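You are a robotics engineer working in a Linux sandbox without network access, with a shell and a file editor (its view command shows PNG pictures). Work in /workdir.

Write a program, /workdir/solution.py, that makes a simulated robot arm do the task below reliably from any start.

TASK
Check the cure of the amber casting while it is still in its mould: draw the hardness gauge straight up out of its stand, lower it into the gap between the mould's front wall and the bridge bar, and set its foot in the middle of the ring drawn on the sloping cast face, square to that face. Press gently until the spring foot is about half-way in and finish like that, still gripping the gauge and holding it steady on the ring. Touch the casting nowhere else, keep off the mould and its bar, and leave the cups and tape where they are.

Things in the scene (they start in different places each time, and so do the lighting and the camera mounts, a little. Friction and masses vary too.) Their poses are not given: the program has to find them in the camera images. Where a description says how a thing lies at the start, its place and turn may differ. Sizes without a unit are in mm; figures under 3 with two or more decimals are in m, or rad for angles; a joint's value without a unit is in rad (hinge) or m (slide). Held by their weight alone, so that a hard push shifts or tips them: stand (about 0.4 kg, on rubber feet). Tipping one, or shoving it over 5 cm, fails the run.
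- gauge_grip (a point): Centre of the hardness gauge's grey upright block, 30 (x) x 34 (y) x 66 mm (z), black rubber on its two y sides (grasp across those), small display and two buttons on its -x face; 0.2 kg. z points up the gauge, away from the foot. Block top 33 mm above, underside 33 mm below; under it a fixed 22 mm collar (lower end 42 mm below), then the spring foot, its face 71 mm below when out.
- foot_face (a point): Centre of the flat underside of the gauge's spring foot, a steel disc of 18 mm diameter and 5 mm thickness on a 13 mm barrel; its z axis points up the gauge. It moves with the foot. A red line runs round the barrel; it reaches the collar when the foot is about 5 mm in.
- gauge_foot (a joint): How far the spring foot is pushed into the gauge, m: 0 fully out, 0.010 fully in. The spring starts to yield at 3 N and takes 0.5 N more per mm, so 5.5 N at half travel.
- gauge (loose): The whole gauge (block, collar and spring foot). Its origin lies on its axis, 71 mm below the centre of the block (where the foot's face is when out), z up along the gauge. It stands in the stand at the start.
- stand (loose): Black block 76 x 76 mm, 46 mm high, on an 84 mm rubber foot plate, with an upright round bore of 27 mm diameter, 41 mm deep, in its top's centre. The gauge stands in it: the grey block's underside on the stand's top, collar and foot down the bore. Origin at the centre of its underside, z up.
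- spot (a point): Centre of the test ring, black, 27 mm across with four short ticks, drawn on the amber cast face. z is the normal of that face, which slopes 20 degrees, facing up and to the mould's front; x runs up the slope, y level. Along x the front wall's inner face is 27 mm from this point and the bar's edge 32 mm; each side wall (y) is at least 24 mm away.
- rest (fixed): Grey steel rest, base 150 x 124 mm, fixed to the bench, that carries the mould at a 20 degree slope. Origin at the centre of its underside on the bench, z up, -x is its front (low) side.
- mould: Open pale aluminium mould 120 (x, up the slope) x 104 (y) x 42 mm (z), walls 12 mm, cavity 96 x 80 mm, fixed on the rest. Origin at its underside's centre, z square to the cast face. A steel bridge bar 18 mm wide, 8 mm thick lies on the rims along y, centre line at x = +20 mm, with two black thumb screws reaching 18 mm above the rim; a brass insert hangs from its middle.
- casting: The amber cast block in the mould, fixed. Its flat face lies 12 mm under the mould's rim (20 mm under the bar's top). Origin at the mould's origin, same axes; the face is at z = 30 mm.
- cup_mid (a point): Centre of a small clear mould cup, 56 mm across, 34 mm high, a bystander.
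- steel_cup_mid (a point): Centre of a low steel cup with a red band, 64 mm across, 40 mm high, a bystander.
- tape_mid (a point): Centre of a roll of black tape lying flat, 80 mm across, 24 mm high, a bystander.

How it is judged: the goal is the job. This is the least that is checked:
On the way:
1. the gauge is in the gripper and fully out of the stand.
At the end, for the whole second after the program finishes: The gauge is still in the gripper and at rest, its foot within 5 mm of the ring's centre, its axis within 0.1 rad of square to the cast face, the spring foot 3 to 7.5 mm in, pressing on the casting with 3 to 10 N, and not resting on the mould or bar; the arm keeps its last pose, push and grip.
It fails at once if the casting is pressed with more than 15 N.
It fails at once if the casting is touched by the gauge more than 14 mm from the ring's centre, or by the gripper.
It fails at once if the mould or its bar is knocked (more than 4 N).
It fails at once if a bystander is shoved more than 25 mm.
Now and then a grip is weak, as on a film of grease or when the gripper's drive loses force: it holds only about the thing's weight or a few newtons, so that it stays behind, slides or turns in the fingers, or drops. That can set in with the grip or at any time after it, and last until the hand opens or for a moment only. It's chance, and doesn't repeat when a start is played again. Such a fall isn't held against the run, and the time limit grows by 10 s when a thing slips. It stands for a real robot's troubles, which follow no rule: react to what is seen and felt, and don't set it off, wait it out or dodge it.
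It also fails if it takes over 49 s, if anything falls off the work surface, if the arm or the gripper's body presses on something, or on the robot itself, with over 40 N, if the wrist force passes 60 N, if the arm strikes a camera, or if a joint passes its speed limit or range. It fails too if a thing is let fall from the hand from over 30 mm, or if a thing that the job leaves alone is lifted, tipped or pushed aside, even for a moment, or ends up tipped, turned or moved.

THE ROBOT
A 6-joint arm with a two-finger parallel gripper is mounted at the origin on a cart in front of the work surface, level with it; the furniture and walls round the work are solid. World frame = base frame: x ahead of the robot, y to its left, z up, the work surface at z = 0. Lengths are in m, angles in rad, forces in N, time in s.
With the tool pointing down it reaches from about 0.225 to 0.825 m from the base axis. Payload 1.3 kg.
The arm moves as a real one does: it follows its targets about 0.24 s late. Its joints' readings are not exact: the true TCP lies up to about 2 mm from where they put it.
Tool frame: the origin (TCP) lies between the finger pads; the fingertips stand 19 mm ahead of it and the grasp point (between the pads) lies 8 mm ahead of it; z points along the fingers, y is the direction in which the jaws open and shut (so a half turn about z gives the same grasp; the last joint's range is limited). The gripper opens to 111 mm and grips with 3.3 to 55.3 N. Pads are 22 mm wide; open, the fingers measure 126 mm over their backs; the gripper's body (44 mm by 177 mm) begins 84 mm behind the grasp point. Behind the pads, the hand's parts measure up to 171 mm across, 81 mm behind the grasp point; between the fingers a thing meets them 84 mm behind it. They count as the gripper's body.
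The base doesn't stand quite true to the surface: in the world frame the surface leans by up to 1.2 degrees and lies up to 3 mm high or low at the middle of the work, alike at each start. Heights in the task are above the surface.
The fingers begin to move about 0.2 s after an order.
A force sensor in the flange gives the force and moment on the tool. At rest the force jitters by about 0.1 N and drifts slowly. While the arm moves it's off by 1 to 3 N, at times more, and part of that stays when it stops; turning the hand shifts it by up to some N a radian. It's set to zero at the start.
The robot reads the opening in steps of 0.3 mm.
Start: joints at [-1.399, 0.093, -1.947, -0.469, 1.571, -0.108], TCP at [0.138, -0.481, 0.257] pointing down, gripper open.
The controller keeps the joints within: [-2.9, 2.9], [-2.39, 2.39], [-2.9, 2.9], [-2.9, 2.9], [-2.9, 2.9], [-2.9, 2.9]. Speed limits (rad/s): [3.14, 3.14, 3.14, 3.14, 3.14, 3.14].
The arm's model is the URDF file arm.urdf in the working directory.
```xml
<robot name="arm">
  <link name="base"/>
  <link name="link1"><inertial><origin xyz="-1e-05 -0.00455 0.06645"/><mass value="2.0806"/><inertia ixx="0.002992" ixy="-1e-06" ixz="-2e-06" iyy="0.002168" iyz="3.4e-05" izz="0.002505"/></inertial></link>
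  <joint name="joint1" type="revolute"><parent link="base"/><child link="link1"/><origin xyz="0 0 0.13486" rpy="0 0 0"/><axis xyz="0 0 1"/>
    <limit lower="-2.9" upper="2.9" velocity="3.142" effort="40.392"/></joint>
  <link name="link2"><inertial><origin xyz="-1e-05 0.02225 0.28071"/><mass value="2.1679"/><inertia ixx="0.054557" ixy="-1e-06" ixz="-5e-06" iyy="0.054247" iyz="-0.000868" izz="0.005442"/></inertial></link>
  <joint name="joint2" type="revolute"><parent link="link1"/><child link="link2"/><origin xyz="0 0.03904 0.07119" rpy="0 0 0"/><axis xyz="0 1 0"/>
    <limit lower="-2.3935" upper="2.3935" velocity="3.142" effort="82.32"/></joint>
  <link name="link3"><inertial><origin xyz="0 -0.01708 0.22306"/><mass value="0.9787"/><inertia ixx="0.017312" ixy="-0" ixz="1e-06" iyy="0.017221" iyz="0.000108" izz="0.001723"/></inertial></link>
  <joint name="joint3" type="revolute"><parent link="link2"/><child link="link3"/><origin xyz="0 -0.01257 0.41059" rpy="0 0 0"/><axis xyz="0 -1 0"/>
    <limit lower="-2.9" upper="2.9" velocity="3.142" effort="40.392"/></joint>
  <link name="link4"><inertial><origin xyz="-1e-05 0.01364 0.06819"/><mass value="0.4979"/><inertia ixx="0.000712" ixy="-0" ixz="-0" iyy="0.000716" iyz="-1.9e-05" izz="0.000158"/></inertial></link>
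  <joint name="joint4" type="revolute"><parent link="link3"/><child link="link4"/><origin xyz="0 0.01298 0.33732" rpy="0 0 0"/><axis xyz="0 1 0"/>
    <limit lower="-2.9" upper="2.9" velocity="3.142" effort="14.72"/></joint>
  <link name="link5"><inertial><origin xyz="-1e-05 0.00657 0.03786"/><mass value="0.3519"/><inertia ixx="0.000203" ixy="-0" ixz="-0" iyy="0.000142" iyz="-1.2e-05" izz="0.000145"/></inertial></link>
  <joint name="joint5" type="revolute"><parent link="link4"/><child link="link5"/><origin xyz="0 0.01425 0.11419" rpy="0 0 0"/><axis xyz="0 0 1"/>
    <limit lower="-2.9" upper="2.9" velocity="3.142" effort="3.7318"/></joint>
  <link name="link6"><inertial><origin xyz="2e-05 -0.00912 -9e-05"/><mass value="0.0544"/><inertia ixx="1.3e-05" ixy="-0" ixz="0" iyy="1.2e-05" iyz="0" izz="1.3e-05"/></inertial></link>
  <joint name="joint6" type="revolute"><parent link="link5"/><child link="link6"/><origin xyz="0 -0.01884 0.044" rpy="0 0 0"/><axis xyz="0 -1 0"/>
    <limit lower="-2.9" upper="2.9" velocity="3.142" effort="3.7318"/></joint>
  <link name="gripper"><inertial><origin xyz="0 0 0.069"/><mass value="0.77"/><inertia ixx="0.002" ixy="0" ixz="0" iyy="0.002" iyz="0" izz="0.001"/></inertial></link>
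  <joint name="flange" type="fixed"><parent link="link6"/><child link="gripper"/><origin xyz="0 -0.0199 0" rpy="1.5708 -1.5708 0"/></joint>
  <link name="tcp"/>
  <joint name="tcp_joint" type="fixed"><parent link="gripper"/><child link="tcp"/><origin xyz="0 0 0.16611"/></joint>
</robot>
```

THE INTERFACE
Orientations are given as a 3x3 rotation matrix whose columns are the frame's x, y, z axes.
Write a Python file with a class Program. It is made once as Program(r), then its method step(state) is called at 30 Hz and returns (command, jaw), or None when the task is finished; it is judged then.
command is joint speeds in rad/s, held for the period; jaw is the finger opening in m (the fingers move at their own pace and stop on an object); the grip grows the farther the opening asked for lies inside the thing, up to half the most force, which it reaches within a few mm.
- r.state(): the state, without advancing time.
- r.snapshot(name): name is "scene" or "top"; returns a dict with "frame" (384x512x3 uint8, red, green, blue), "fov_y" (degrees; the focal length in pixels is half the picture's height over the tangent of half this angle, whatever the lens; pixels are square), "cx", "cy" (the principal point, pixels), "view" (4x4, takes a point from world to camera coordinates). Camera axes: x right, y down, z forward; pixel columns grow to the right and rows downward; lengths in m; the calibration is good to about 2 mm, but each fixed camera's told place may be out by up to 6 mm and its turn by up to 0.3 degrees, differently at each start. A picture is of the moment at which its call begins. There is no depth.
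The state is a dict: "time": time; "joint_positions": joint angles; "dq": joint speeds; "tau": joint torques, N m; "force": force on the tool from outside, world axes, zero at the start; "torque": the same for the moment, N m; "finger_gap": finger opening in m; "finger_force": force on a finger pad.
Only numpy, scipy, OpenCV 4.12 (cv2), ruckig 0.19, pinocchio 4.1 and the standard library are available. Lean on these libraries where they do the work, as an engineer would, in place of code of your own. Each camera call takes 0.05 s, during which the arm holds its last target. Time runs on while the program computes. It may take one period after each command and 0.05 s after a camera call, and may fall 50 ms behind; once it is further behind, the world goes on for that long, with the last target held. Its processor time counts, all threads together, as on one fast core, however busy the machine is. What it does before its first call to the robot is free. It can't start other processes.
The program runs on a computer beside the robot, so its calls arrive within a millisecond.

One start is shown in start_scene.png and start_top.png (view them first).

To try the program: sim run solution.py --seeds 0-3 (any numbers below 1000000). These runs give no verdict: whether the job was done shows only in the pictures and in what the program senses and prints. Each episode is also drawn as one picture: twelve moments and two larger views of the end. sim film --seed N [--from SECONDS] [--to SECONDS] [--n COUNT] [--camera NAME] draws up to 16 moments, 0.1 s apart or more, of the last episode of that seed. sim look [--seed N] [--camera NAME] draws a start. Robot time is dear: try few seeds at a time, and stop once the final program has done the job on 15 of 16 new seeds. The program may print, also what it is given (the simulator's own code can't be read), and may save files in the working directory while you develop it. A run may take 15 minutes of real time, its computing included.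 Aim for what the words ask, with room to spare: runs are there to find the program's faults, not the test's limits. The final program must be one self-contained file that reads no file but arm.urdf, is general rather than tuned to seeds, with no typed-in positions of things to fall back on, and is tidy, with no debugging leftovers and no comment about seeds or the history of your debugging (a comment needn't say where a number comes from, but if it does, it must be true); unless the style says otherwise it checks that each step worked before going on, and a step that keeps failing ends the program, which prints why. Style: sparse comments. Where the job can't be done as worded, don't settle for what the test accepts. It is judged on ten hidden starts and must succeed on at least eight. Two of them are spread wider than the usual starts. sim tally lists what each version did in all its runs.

View /workdir/start_scene.png

View /workdir/start_top.png

```bash
cd /workdir; ls -la; sim --help; sim run --help; sim look --help; sim film --help; nproc; python3 -c "import matplotlib; print(1)"
```

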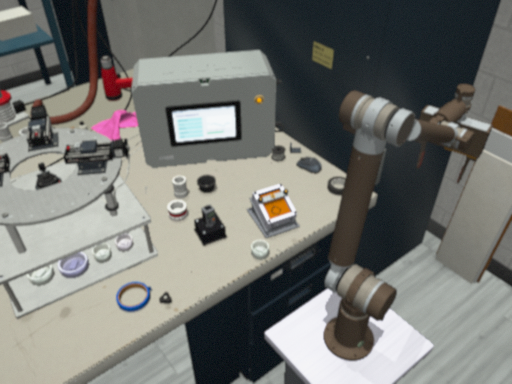

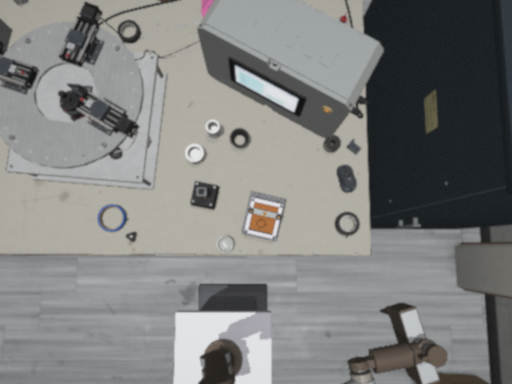

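```text
total 564
drwxr-xr-x  3 agent agent   4096 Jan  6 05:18 .
drwxr-xr-x 23 root  root    4096 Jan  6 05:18 ..
-rw-r--r--  1 agent agent   3042 Jan  1  1970 arm.urdf
drwxr-xr-x  2 agent agent   4096 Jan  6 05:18 pics
-rw-r--r--  1 agent agent 306572 Jan  1  1970 start_scene.png
-rw-r--r--  1 agent agent 251737 Jan  1  1970 start_top.png
usage: sim [-h] {run,look,film,tally} ...

positional arguments:
  {run,look,film,tally}

options:
  -h, --help            show this help message and exit
usage: sim run [-h] [--seeds SEEDS] [--film] program

positional arguments:
  program

options:
  -h, --help     show this help message and exit
  --seeds SEEDS
  --film
usage: sim look [-h] [--seed SEED] [--camera CAMERA]

options:
  -h, --help       show this help message and exit
  --seed SEED
  --camera CAMERA
usage: sim film [-h] [--seed SEED] [--from START] [--to STOP] [--n N]
                [--camera CAMERA]

options:
  -h, --help       show this help message and exit
  --seed SEED
  --from START
  --to STOP
  --n N
  --camera CAMERA
4
Traceback (most recent call last):
  File "<string>", line 1, in <module>
    import matplotlib; print(1)
    ^^^^^^^^^^^^^^^^^
ModuleNotFoundError: No module named 'matplotlib'
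```

```bash
cd /workdir; mkdir -p d; cat > cap.py <<'E'
import numpy as np, pickle, time, os
class Program:
    def __init__(s, r):
        s.r=r
        out={}
        for n in ("top","scene"):
            out[n]=[r.snapshot(n) for _ in range(4)]
        out['st']=r.state()
        k=len([f for f in os.listdir('d') if f.startswith('c')])
        pickle.dump(out,open('d/c%d_%d.pkl'%(k,os.getpid()),'wb'))
        np.set_printoptions(precision=4,suppress=True)
        for n in ("top","scene"):
            o=out[n][0]; print(n,o['fov_y'],o['cx'],o['cy'],list(o.keys())); print(o['view']); print(np.linalg.inv(o['view'])[:3,3])
        print(out['st'])
    def step(s,st): return None
E
sim run cap.py --seeds 0-0; sim run cap.py --seeds 1-1; ls d pics
```

```text
seed 0: ran (1.7 s)
  peaks (forces smoothed over 0.04 s; joint_speed as a share of its limit): {'wrist_N': 1.92, 'joint_speed': 0.02}
  printed:
    top 50.35447278662955 254.98937351833962 191.09021815187893 ['frame', 'fov_y', 'cx', 'cy', 'view']
    [[ 0.0026 -1.      0.0057 -0.0798]
     [-0.989  -0.0034 -0.148   0.5572]
     [ 0.1481 -0.0052 -0.989   1.3058]
     [ 0.      0.      0.      1.    ]]
    [ 0.3579 -0.071   1.3744]
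    scene 44.31365574884305 250.49801642828177 196.88394838083664 ['frame', 'fov_y', 'cx', 'cy', 'view']
    [[-0.635  -0.7721 -0.0247  0.2464]
     [-0.4827  0.4216 -0.7676  0.3483]
     [ 0.6031 -0.4755 -0.6404  1.203 ]
     [ 0.      0.      0.      1.    ]]
    [-0.401   0.6155  1.0439]
    {'time': 0.4, 'joint_positions': array([-1.3944,  0.1049, -1.9551, -0.4579,  1.5764, -0.1076]), 'dq': array([ 0.0015, -0.0165,  0.0241, -0.0271, -0.0015,  0.0015]), 'tau': array([ -0.0097, -10.6873,   8.049 ,  -1.8325,  -0.0448,  -0.0501]), 'force': array([-0.4695,  0.5558, -1.6476]), 'torque': array([ 0.0337,  0.0135, -0.0026]), 'finger_force': 0.0, 'finger_gap': 0.111192}
1 run
seed 1: ran (1.7 s)
  peaks (forces smoothed over 0.04 s; joint_speed as a share of its limit): {'wrist_N': 1.92, 'joint_speed': 0.02}
  printed:
    top 50.35447278662955 254.98937351833962 191.09021815187893 ['frame', 'fov_y', 'cx', 'cy', 'view']
    [[-0.0193 -0.9998  0.0079 -0.0856]
     [-0.9921  0.0181 -0.1238  0.5261]
     [ 0.1237 -0.0102 -0.9923  1.3143]
     [ 0.      0.      0.      1.    ]]
    [ 0.3577 -0.0817  1.3699]
    scene 44.31365574884305 250.49801642828177 196.88394838083664 ['frame', 'fov_y', 'cx', 'cy', 'view']
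    [[-0.6045 -0.7965 -0.0077  0.2803]
     [-0.5043  0.3902 -0.7703  0.3648]
     [ 0.6166 -0.4618 -0.6376  1.1974]
     [ 0.      0.      0.      1.    ]]
    [-0.3849  0.6339  1.0466]
    {'time': 0.4, 'joint_positions': array([-1.3944,  0.1049, -1.9551, -0.4579,  1.5764, -0.1076]), 'dq': array([ 0.003 , -0.0158,  0.0243, -0.0274, -0.0002, -0.0002]), 'tau': array([ -0.0634, -10.6669,   8.074 ,  -1.8711,   0.0108,  -0.0097]), 'force': array([ 0.1962,  0.4303, -1.7625]), 'torque': array([0.0431, 0.0059, 0.0029]), 'finger_force': 0.0, 'finger_gap': 0.111192}
1 run
d:
c0_899.pkl
c1_913.pkl

pics:
```

```bash
cd /workdir; sed -i "s/^        np.set_p.*/        return/; s/'d\/c%d_%d.pkl'%(k,os.getpid())/'d\/c%d_%d.pkl'%(k,int(abs(out['top'][0]['view'][0,3])*1e6))/" cap.py; for i in 2 3 4 5 6 7; do sim run cap.py --seeds $i-$i >/dev/null; done; ls d pics
cat > crop.py <<'E'
import numpy as np,pickle,glob,cv2
def proj(o,P):
    f=192/np.tan(np.radians(o['fov_y'])/2); p=o['view'][:3,:3]@P+o['view'][:3,3]
    return f*p[0]/p[2]+o['cx'],f*p[1]/p[2]+o['cy']
for n in('top','scene'):
    T=[]
    for f in sorted(glob.glob('d/c*.pkl')):
        d=pickle.load(open(f,'rb')); im=np.mean([o['frame'] for o in d[n]],0).astype(np.uint8)
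        u,v=map(int,proj(d[n][0],np.array([.47,-.05,.03])))
        T.append(cv2.resize(im[v-70:v+70,u-80:u+80,::-1],None,fx=3,fy=3,interpolation=cv2.INTER_CUBIC))
    cv2.imwrite(n+'.png',np.vstack([np.hstack(T[:4]),np.hstack(T[4:8])]))
E
python3 crop.py
```

View /workdir/top.png

View /workdir/scene.png

```text
d:
c0_899.pkl
c1_913.pkl
c2_74255.pkl
c3_84174.pkl
c4_82158.pkl
c5_83156.pkl
c6_113082.pkl
c7_106577.pkl

pics:
```

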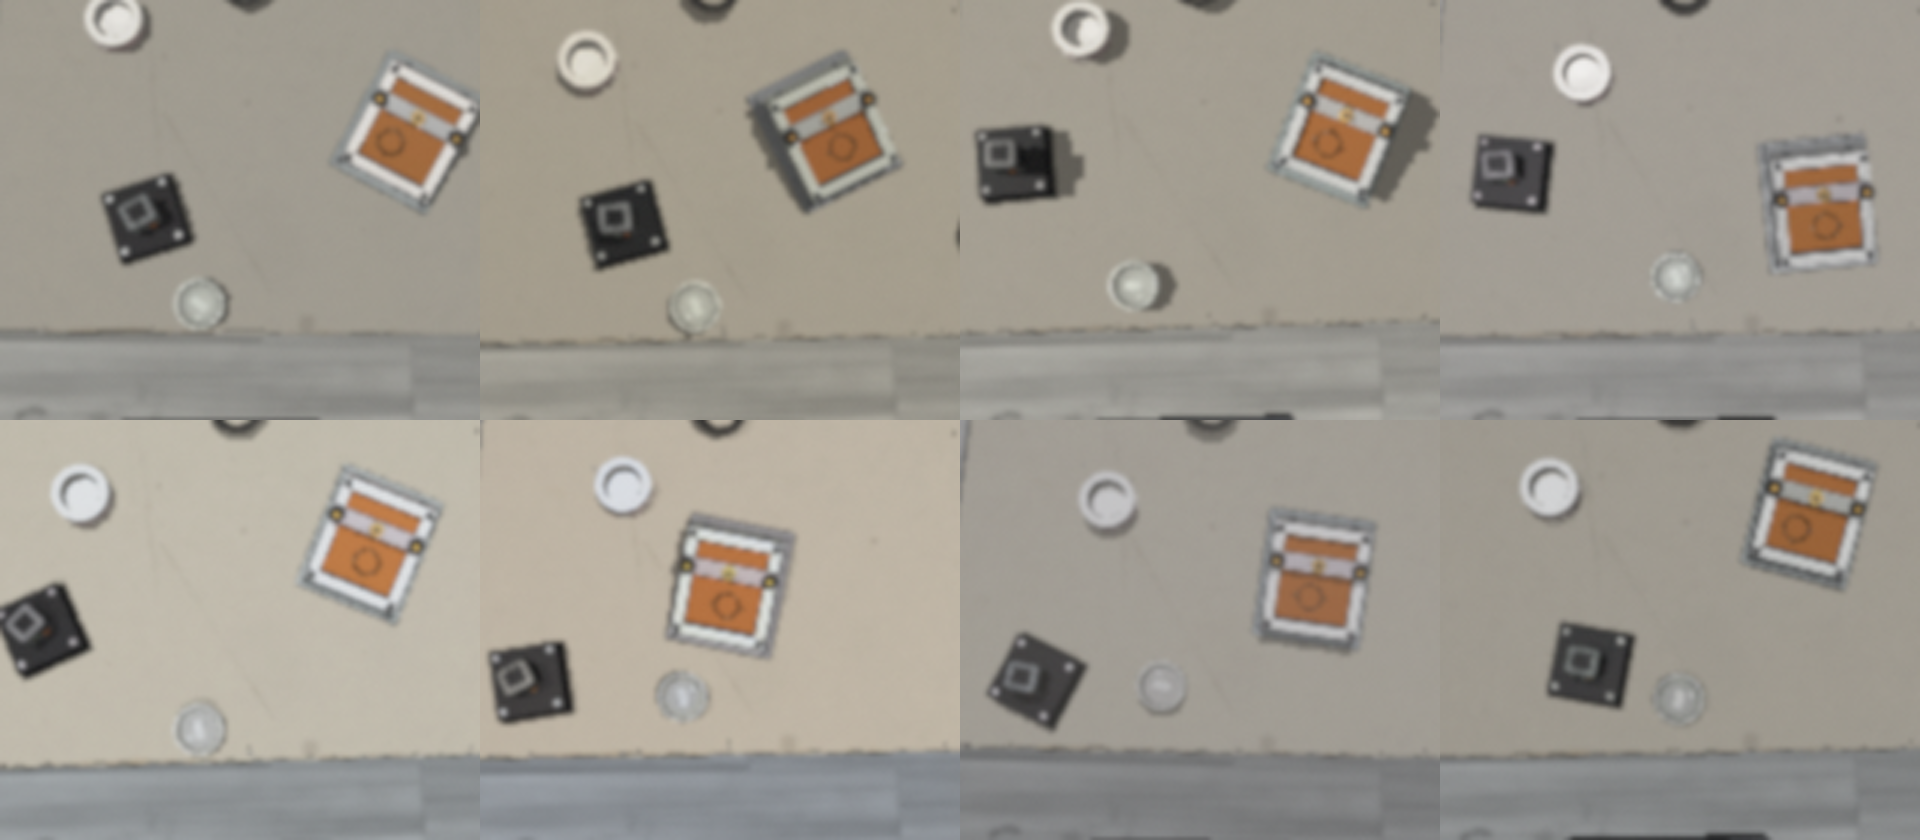

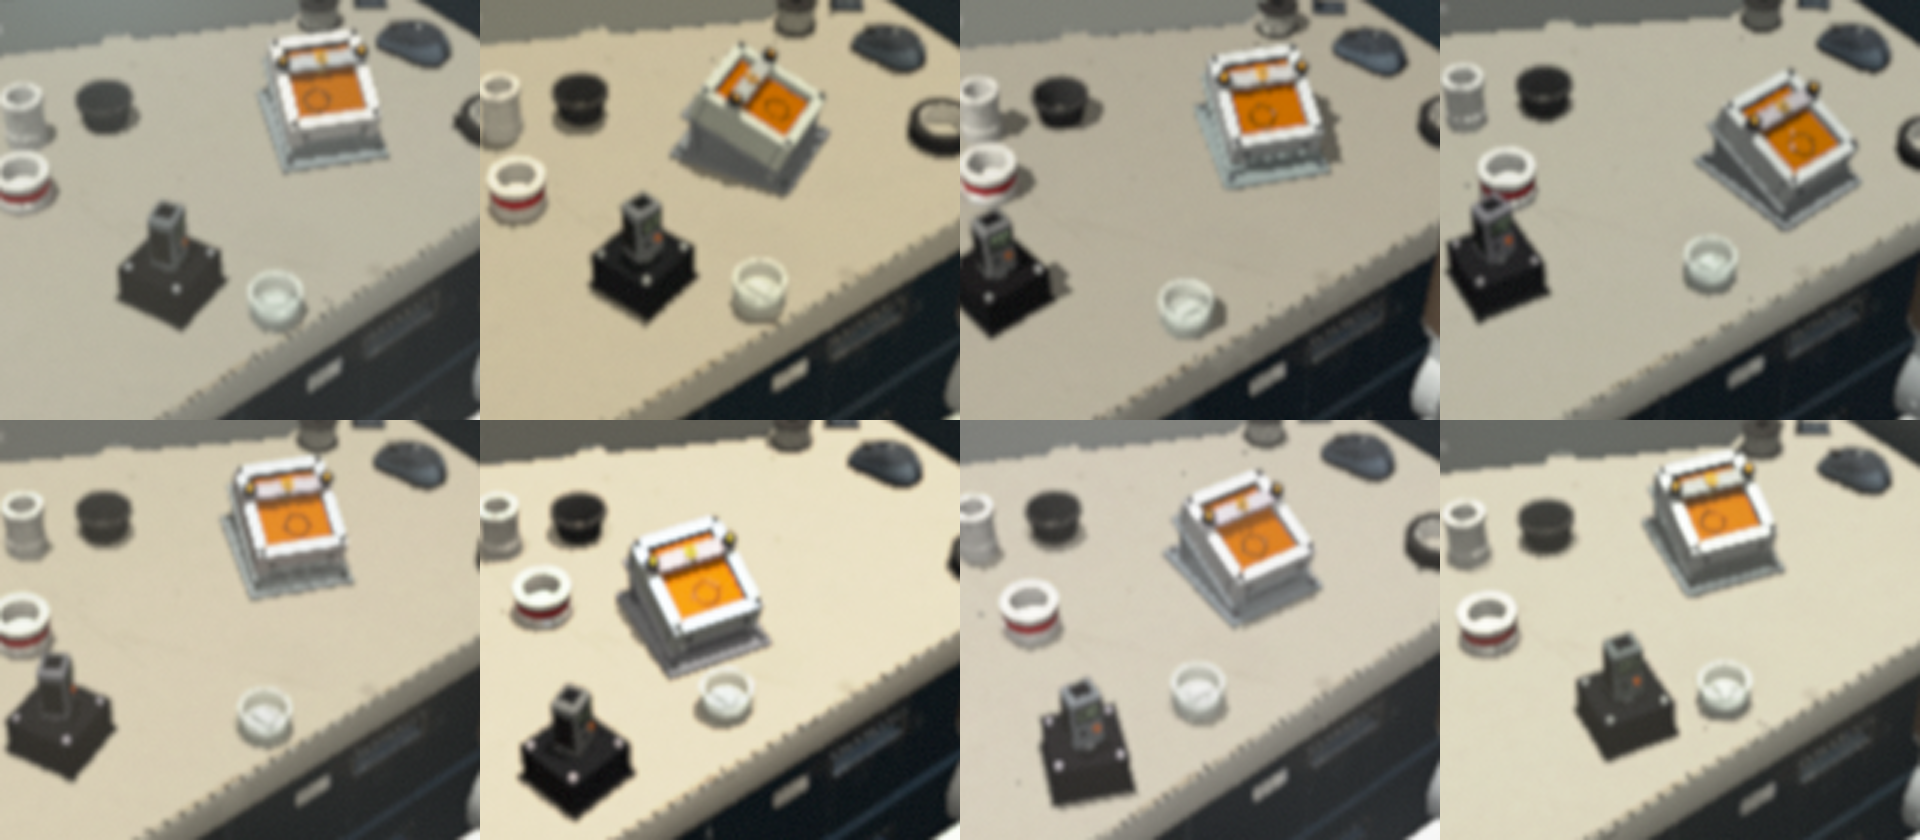

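```bash
cd /workdir; cat > cap2.py <<'E'
import numpy as np, pickle, pinocchio as pin
from scipy.spatial.transform import Rotation as Rot
M=pin.buildModelFromUrdf('arm.urdf'); D=M.createData(); F=M.getFrameId('tcp')
def fk(q):
    pin.framesForwardKinematics(M,D,q); return D.oMf[F].homogeneous.copy()
def ik(T,q):
    q=q.copy()
    for _ in range(100):
        C=fk(q); e=np.r_[T[:3,3]-C[:3,3],pin.log3(T[:3,:3]@C[:3,:3].T)]
        if np.abs(e).max()<1e-7: break
        J=pin.computeFrameJacobian(M,D,q,F,pin.LOCAL_WORLD_ALIGNED)
        d=np.linalg.solve(J.T@J+1e-6*np.eye(6),J.T@e); q+=d*min(1,.3/np.abs(d).max())
    return q
def pose(p,yaw,tilt=0):
    T=np.eye(4); T[:3,3]=p
    T[:3,:3]=Rot.from_euler('ZY',[yaw,-tilt]).as_matrix()@np.diag([-1,1,-1.]); return T
POSES=[((.42,-.05,.2),0,0,.111),((.42,-.05,.2),.7,0,.111),((.42,-.05,.2),-.7,0,.111),((.42,-.05,.2),-.7,0,.034),((.42,-.05,.2),0,0,.034),
 ((.45,-.05,.2),0,.8,.111),((.45,-.05,.2),0,.8,.034),((.5,-.05,.55),0,1.4,.111),((.5,-.05,.55),0,1.4,.034),((.2,.4,.6),1.2,.6,.111),((.12,.35,.55),.9,0,.111),((.12,.35,.55),.9,0,.034),((.12,.35,.55),2.3,0,.034)]
class Program:
    def __init__(s,r):
        s.r=r; s.g=s.run(); s.log=[]; s.jaw=.111; s.shots=[]
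    def snap(s):
        s.shots.append(dict(st=s.r.state(),qc=s.q.copy(),**{n:[s.r.snapshot(n) for _ in range(2)] for n in('top','scene')}))
    def run(s):
        s.q=s.st['joint_positions'].copy(); s.snap()
        for p,y,t,j in POSES:
            s.jaw=j
            q1=ik(pose(p,y,t),s.q); q0=s.q.copy(); n=int(max(.5,np.abs(q1-q0).max()*1.6)*30)
            for i in range(1,n+1):
                u=i/n; q=q0+(q1-q0)*u**3*(10-15*u+6*u*u); v=(q-s.q)*30; s.q=q; yield v
            for i in range(30): yield np.zeros(6)
            s.snap()
        pickle.dump((s.shots,s.log),open('d/hand.pkl','wb'))
    def step(s,st):
        s.st=st; v=next(s.g,None)
        if v is None: return None
        s.log.append((st,s.q.copy())); return v,s.jaw
if __name__=='__main__':
    np.set_printoptions(precision=3,suppress=True)
    q=np.array([-1.399, 0.093, -1.947, -0.469, 1.571, -0.108]); print(fk(q))
    for p,y,t,j in POSES: q=ik(pose(p,y,t),q); print(q,fk(q)[:3,3],[D.oMi[i].translation for i in (3,4,5)])
E
python3 cap2.py
```

```text
[[ 0.276 -0.961  0.     0.138]
 [-0.961 -0.276  0.    -0.481]
 [-0.    -0.    -1.     0.257]
 [ 0.     0.     0.     1.   ]]
[-0.246 -0.003 -2.252 -0.679  1.571  2.896] [ 0.42 -0.05  0.2 ] [array([0.005, 0.026, 0.617]), array([ 0.263, -0.025,  0.405]), array([ 0.377, -0.039,  0.405])]
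[-0.246 -0.003 -2.252 -0.679  1.571  2.196] [ 0.42 -0.05  0.2 ] [array([0.005, 0.026, 0.617]), array([ 0.263, -0.025,  0.405]), array([ 0.377, -0.039,  0.405])]
[-0.246 -0.003 -2.252 -0.679  1.571  3.596] [ 0.42 -0.05  0.2 ] [array([0.005, 0.026, 0.617]), array([ 0.263, -0.025,  0.405]), array([ 0.377, -0.039,  0.405])]
[-0.246 -0.003 -2.252 -0.679  1.571  3.596] [ 0.42 -0.05  0.2 ] [array([0.005, 0.026, 0.617]), array([ 0.263, -0.025,  0.405]), array([ 0.377, -0.039,  0.405])]
[-0.246 -0.003 -2.252 -0.679  1.571  2.896] [ 0.42 -0.05  0.2 ] [array([0.005, 0.026, 0.617]), array([ 0.263, -0.025,  0.405]), array([ 0.377, -0.039,  0.405])]
[-0.339  0.482 -2.664 -2.346  1.812  2.901] [ 0.45 -0.05  0.2 ] [array([ 0.188, -0.038,  0.57 ]), array([ 0.191, -0.026,  0.233]), array([ 0.273, -0.039,  0.312])]
[-0.339  0.482 -2.664 -2.346  1.812  2.901] [ 0.45 -0.05  0.2 ] [array([ 0.188, -0.038,  0.57 ]), array([ 0.191, -0.026,  0.233]), array([ 0.273, -0.039,  0.312])]
[-0.345 -0.028 -2.188 -1.978  1.91   3.081] [ 0.5  -0.05  0.55] [array([-0.002,  0.029,  0.616]), array([ 0.266, -0.054,  0.429]), array([ 0.291, -0.047,  0.542])]
[-0.345 -0.028 -2.188 -1.978  1.91   3.081] [ 0.5  -0.05  0.55] [array([-0.002,  0.029,  0.616]), array([ 0.266, -0.054,  0.429]), array([ 0.291, -0.047,  0.542])]
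[ 0.913 -0.323 -1.633 -0.32   1.732  2.902] [0.2 0.4 0.6] [array([-0.101, -0.087,  0.595]), array([0.088, 0.179, 0.682]), array([0.136, 0.263, 0.745])]
[ 1.095 -0.233 -1.345  0.458  1.571  3.336] [0.12 0.35 0.55] [array([-0.067, -0.072,  0.606]), array([0.06 , 0.203, 0.755]), array([0.1  , 0.311, 0.755])]
[ 1.095 -0.233 -1.345  0.458  1.571  3.336] [0.12 0.35 0.55] [array([-0.067, -0.072,  0.606]), array([0.06 , 0.203, 0.755]), array([0.1  , 0.311, 0.755])]
[ 1.095 -0.233 -1.345  0.458  1.571  1.936] [0.12 0.35 0.55] [array([-0.067, -0.072,  0.606]), array([0.06 , 0.203, 0.755]), array([0.1  , 0.311, 0.755])]
```

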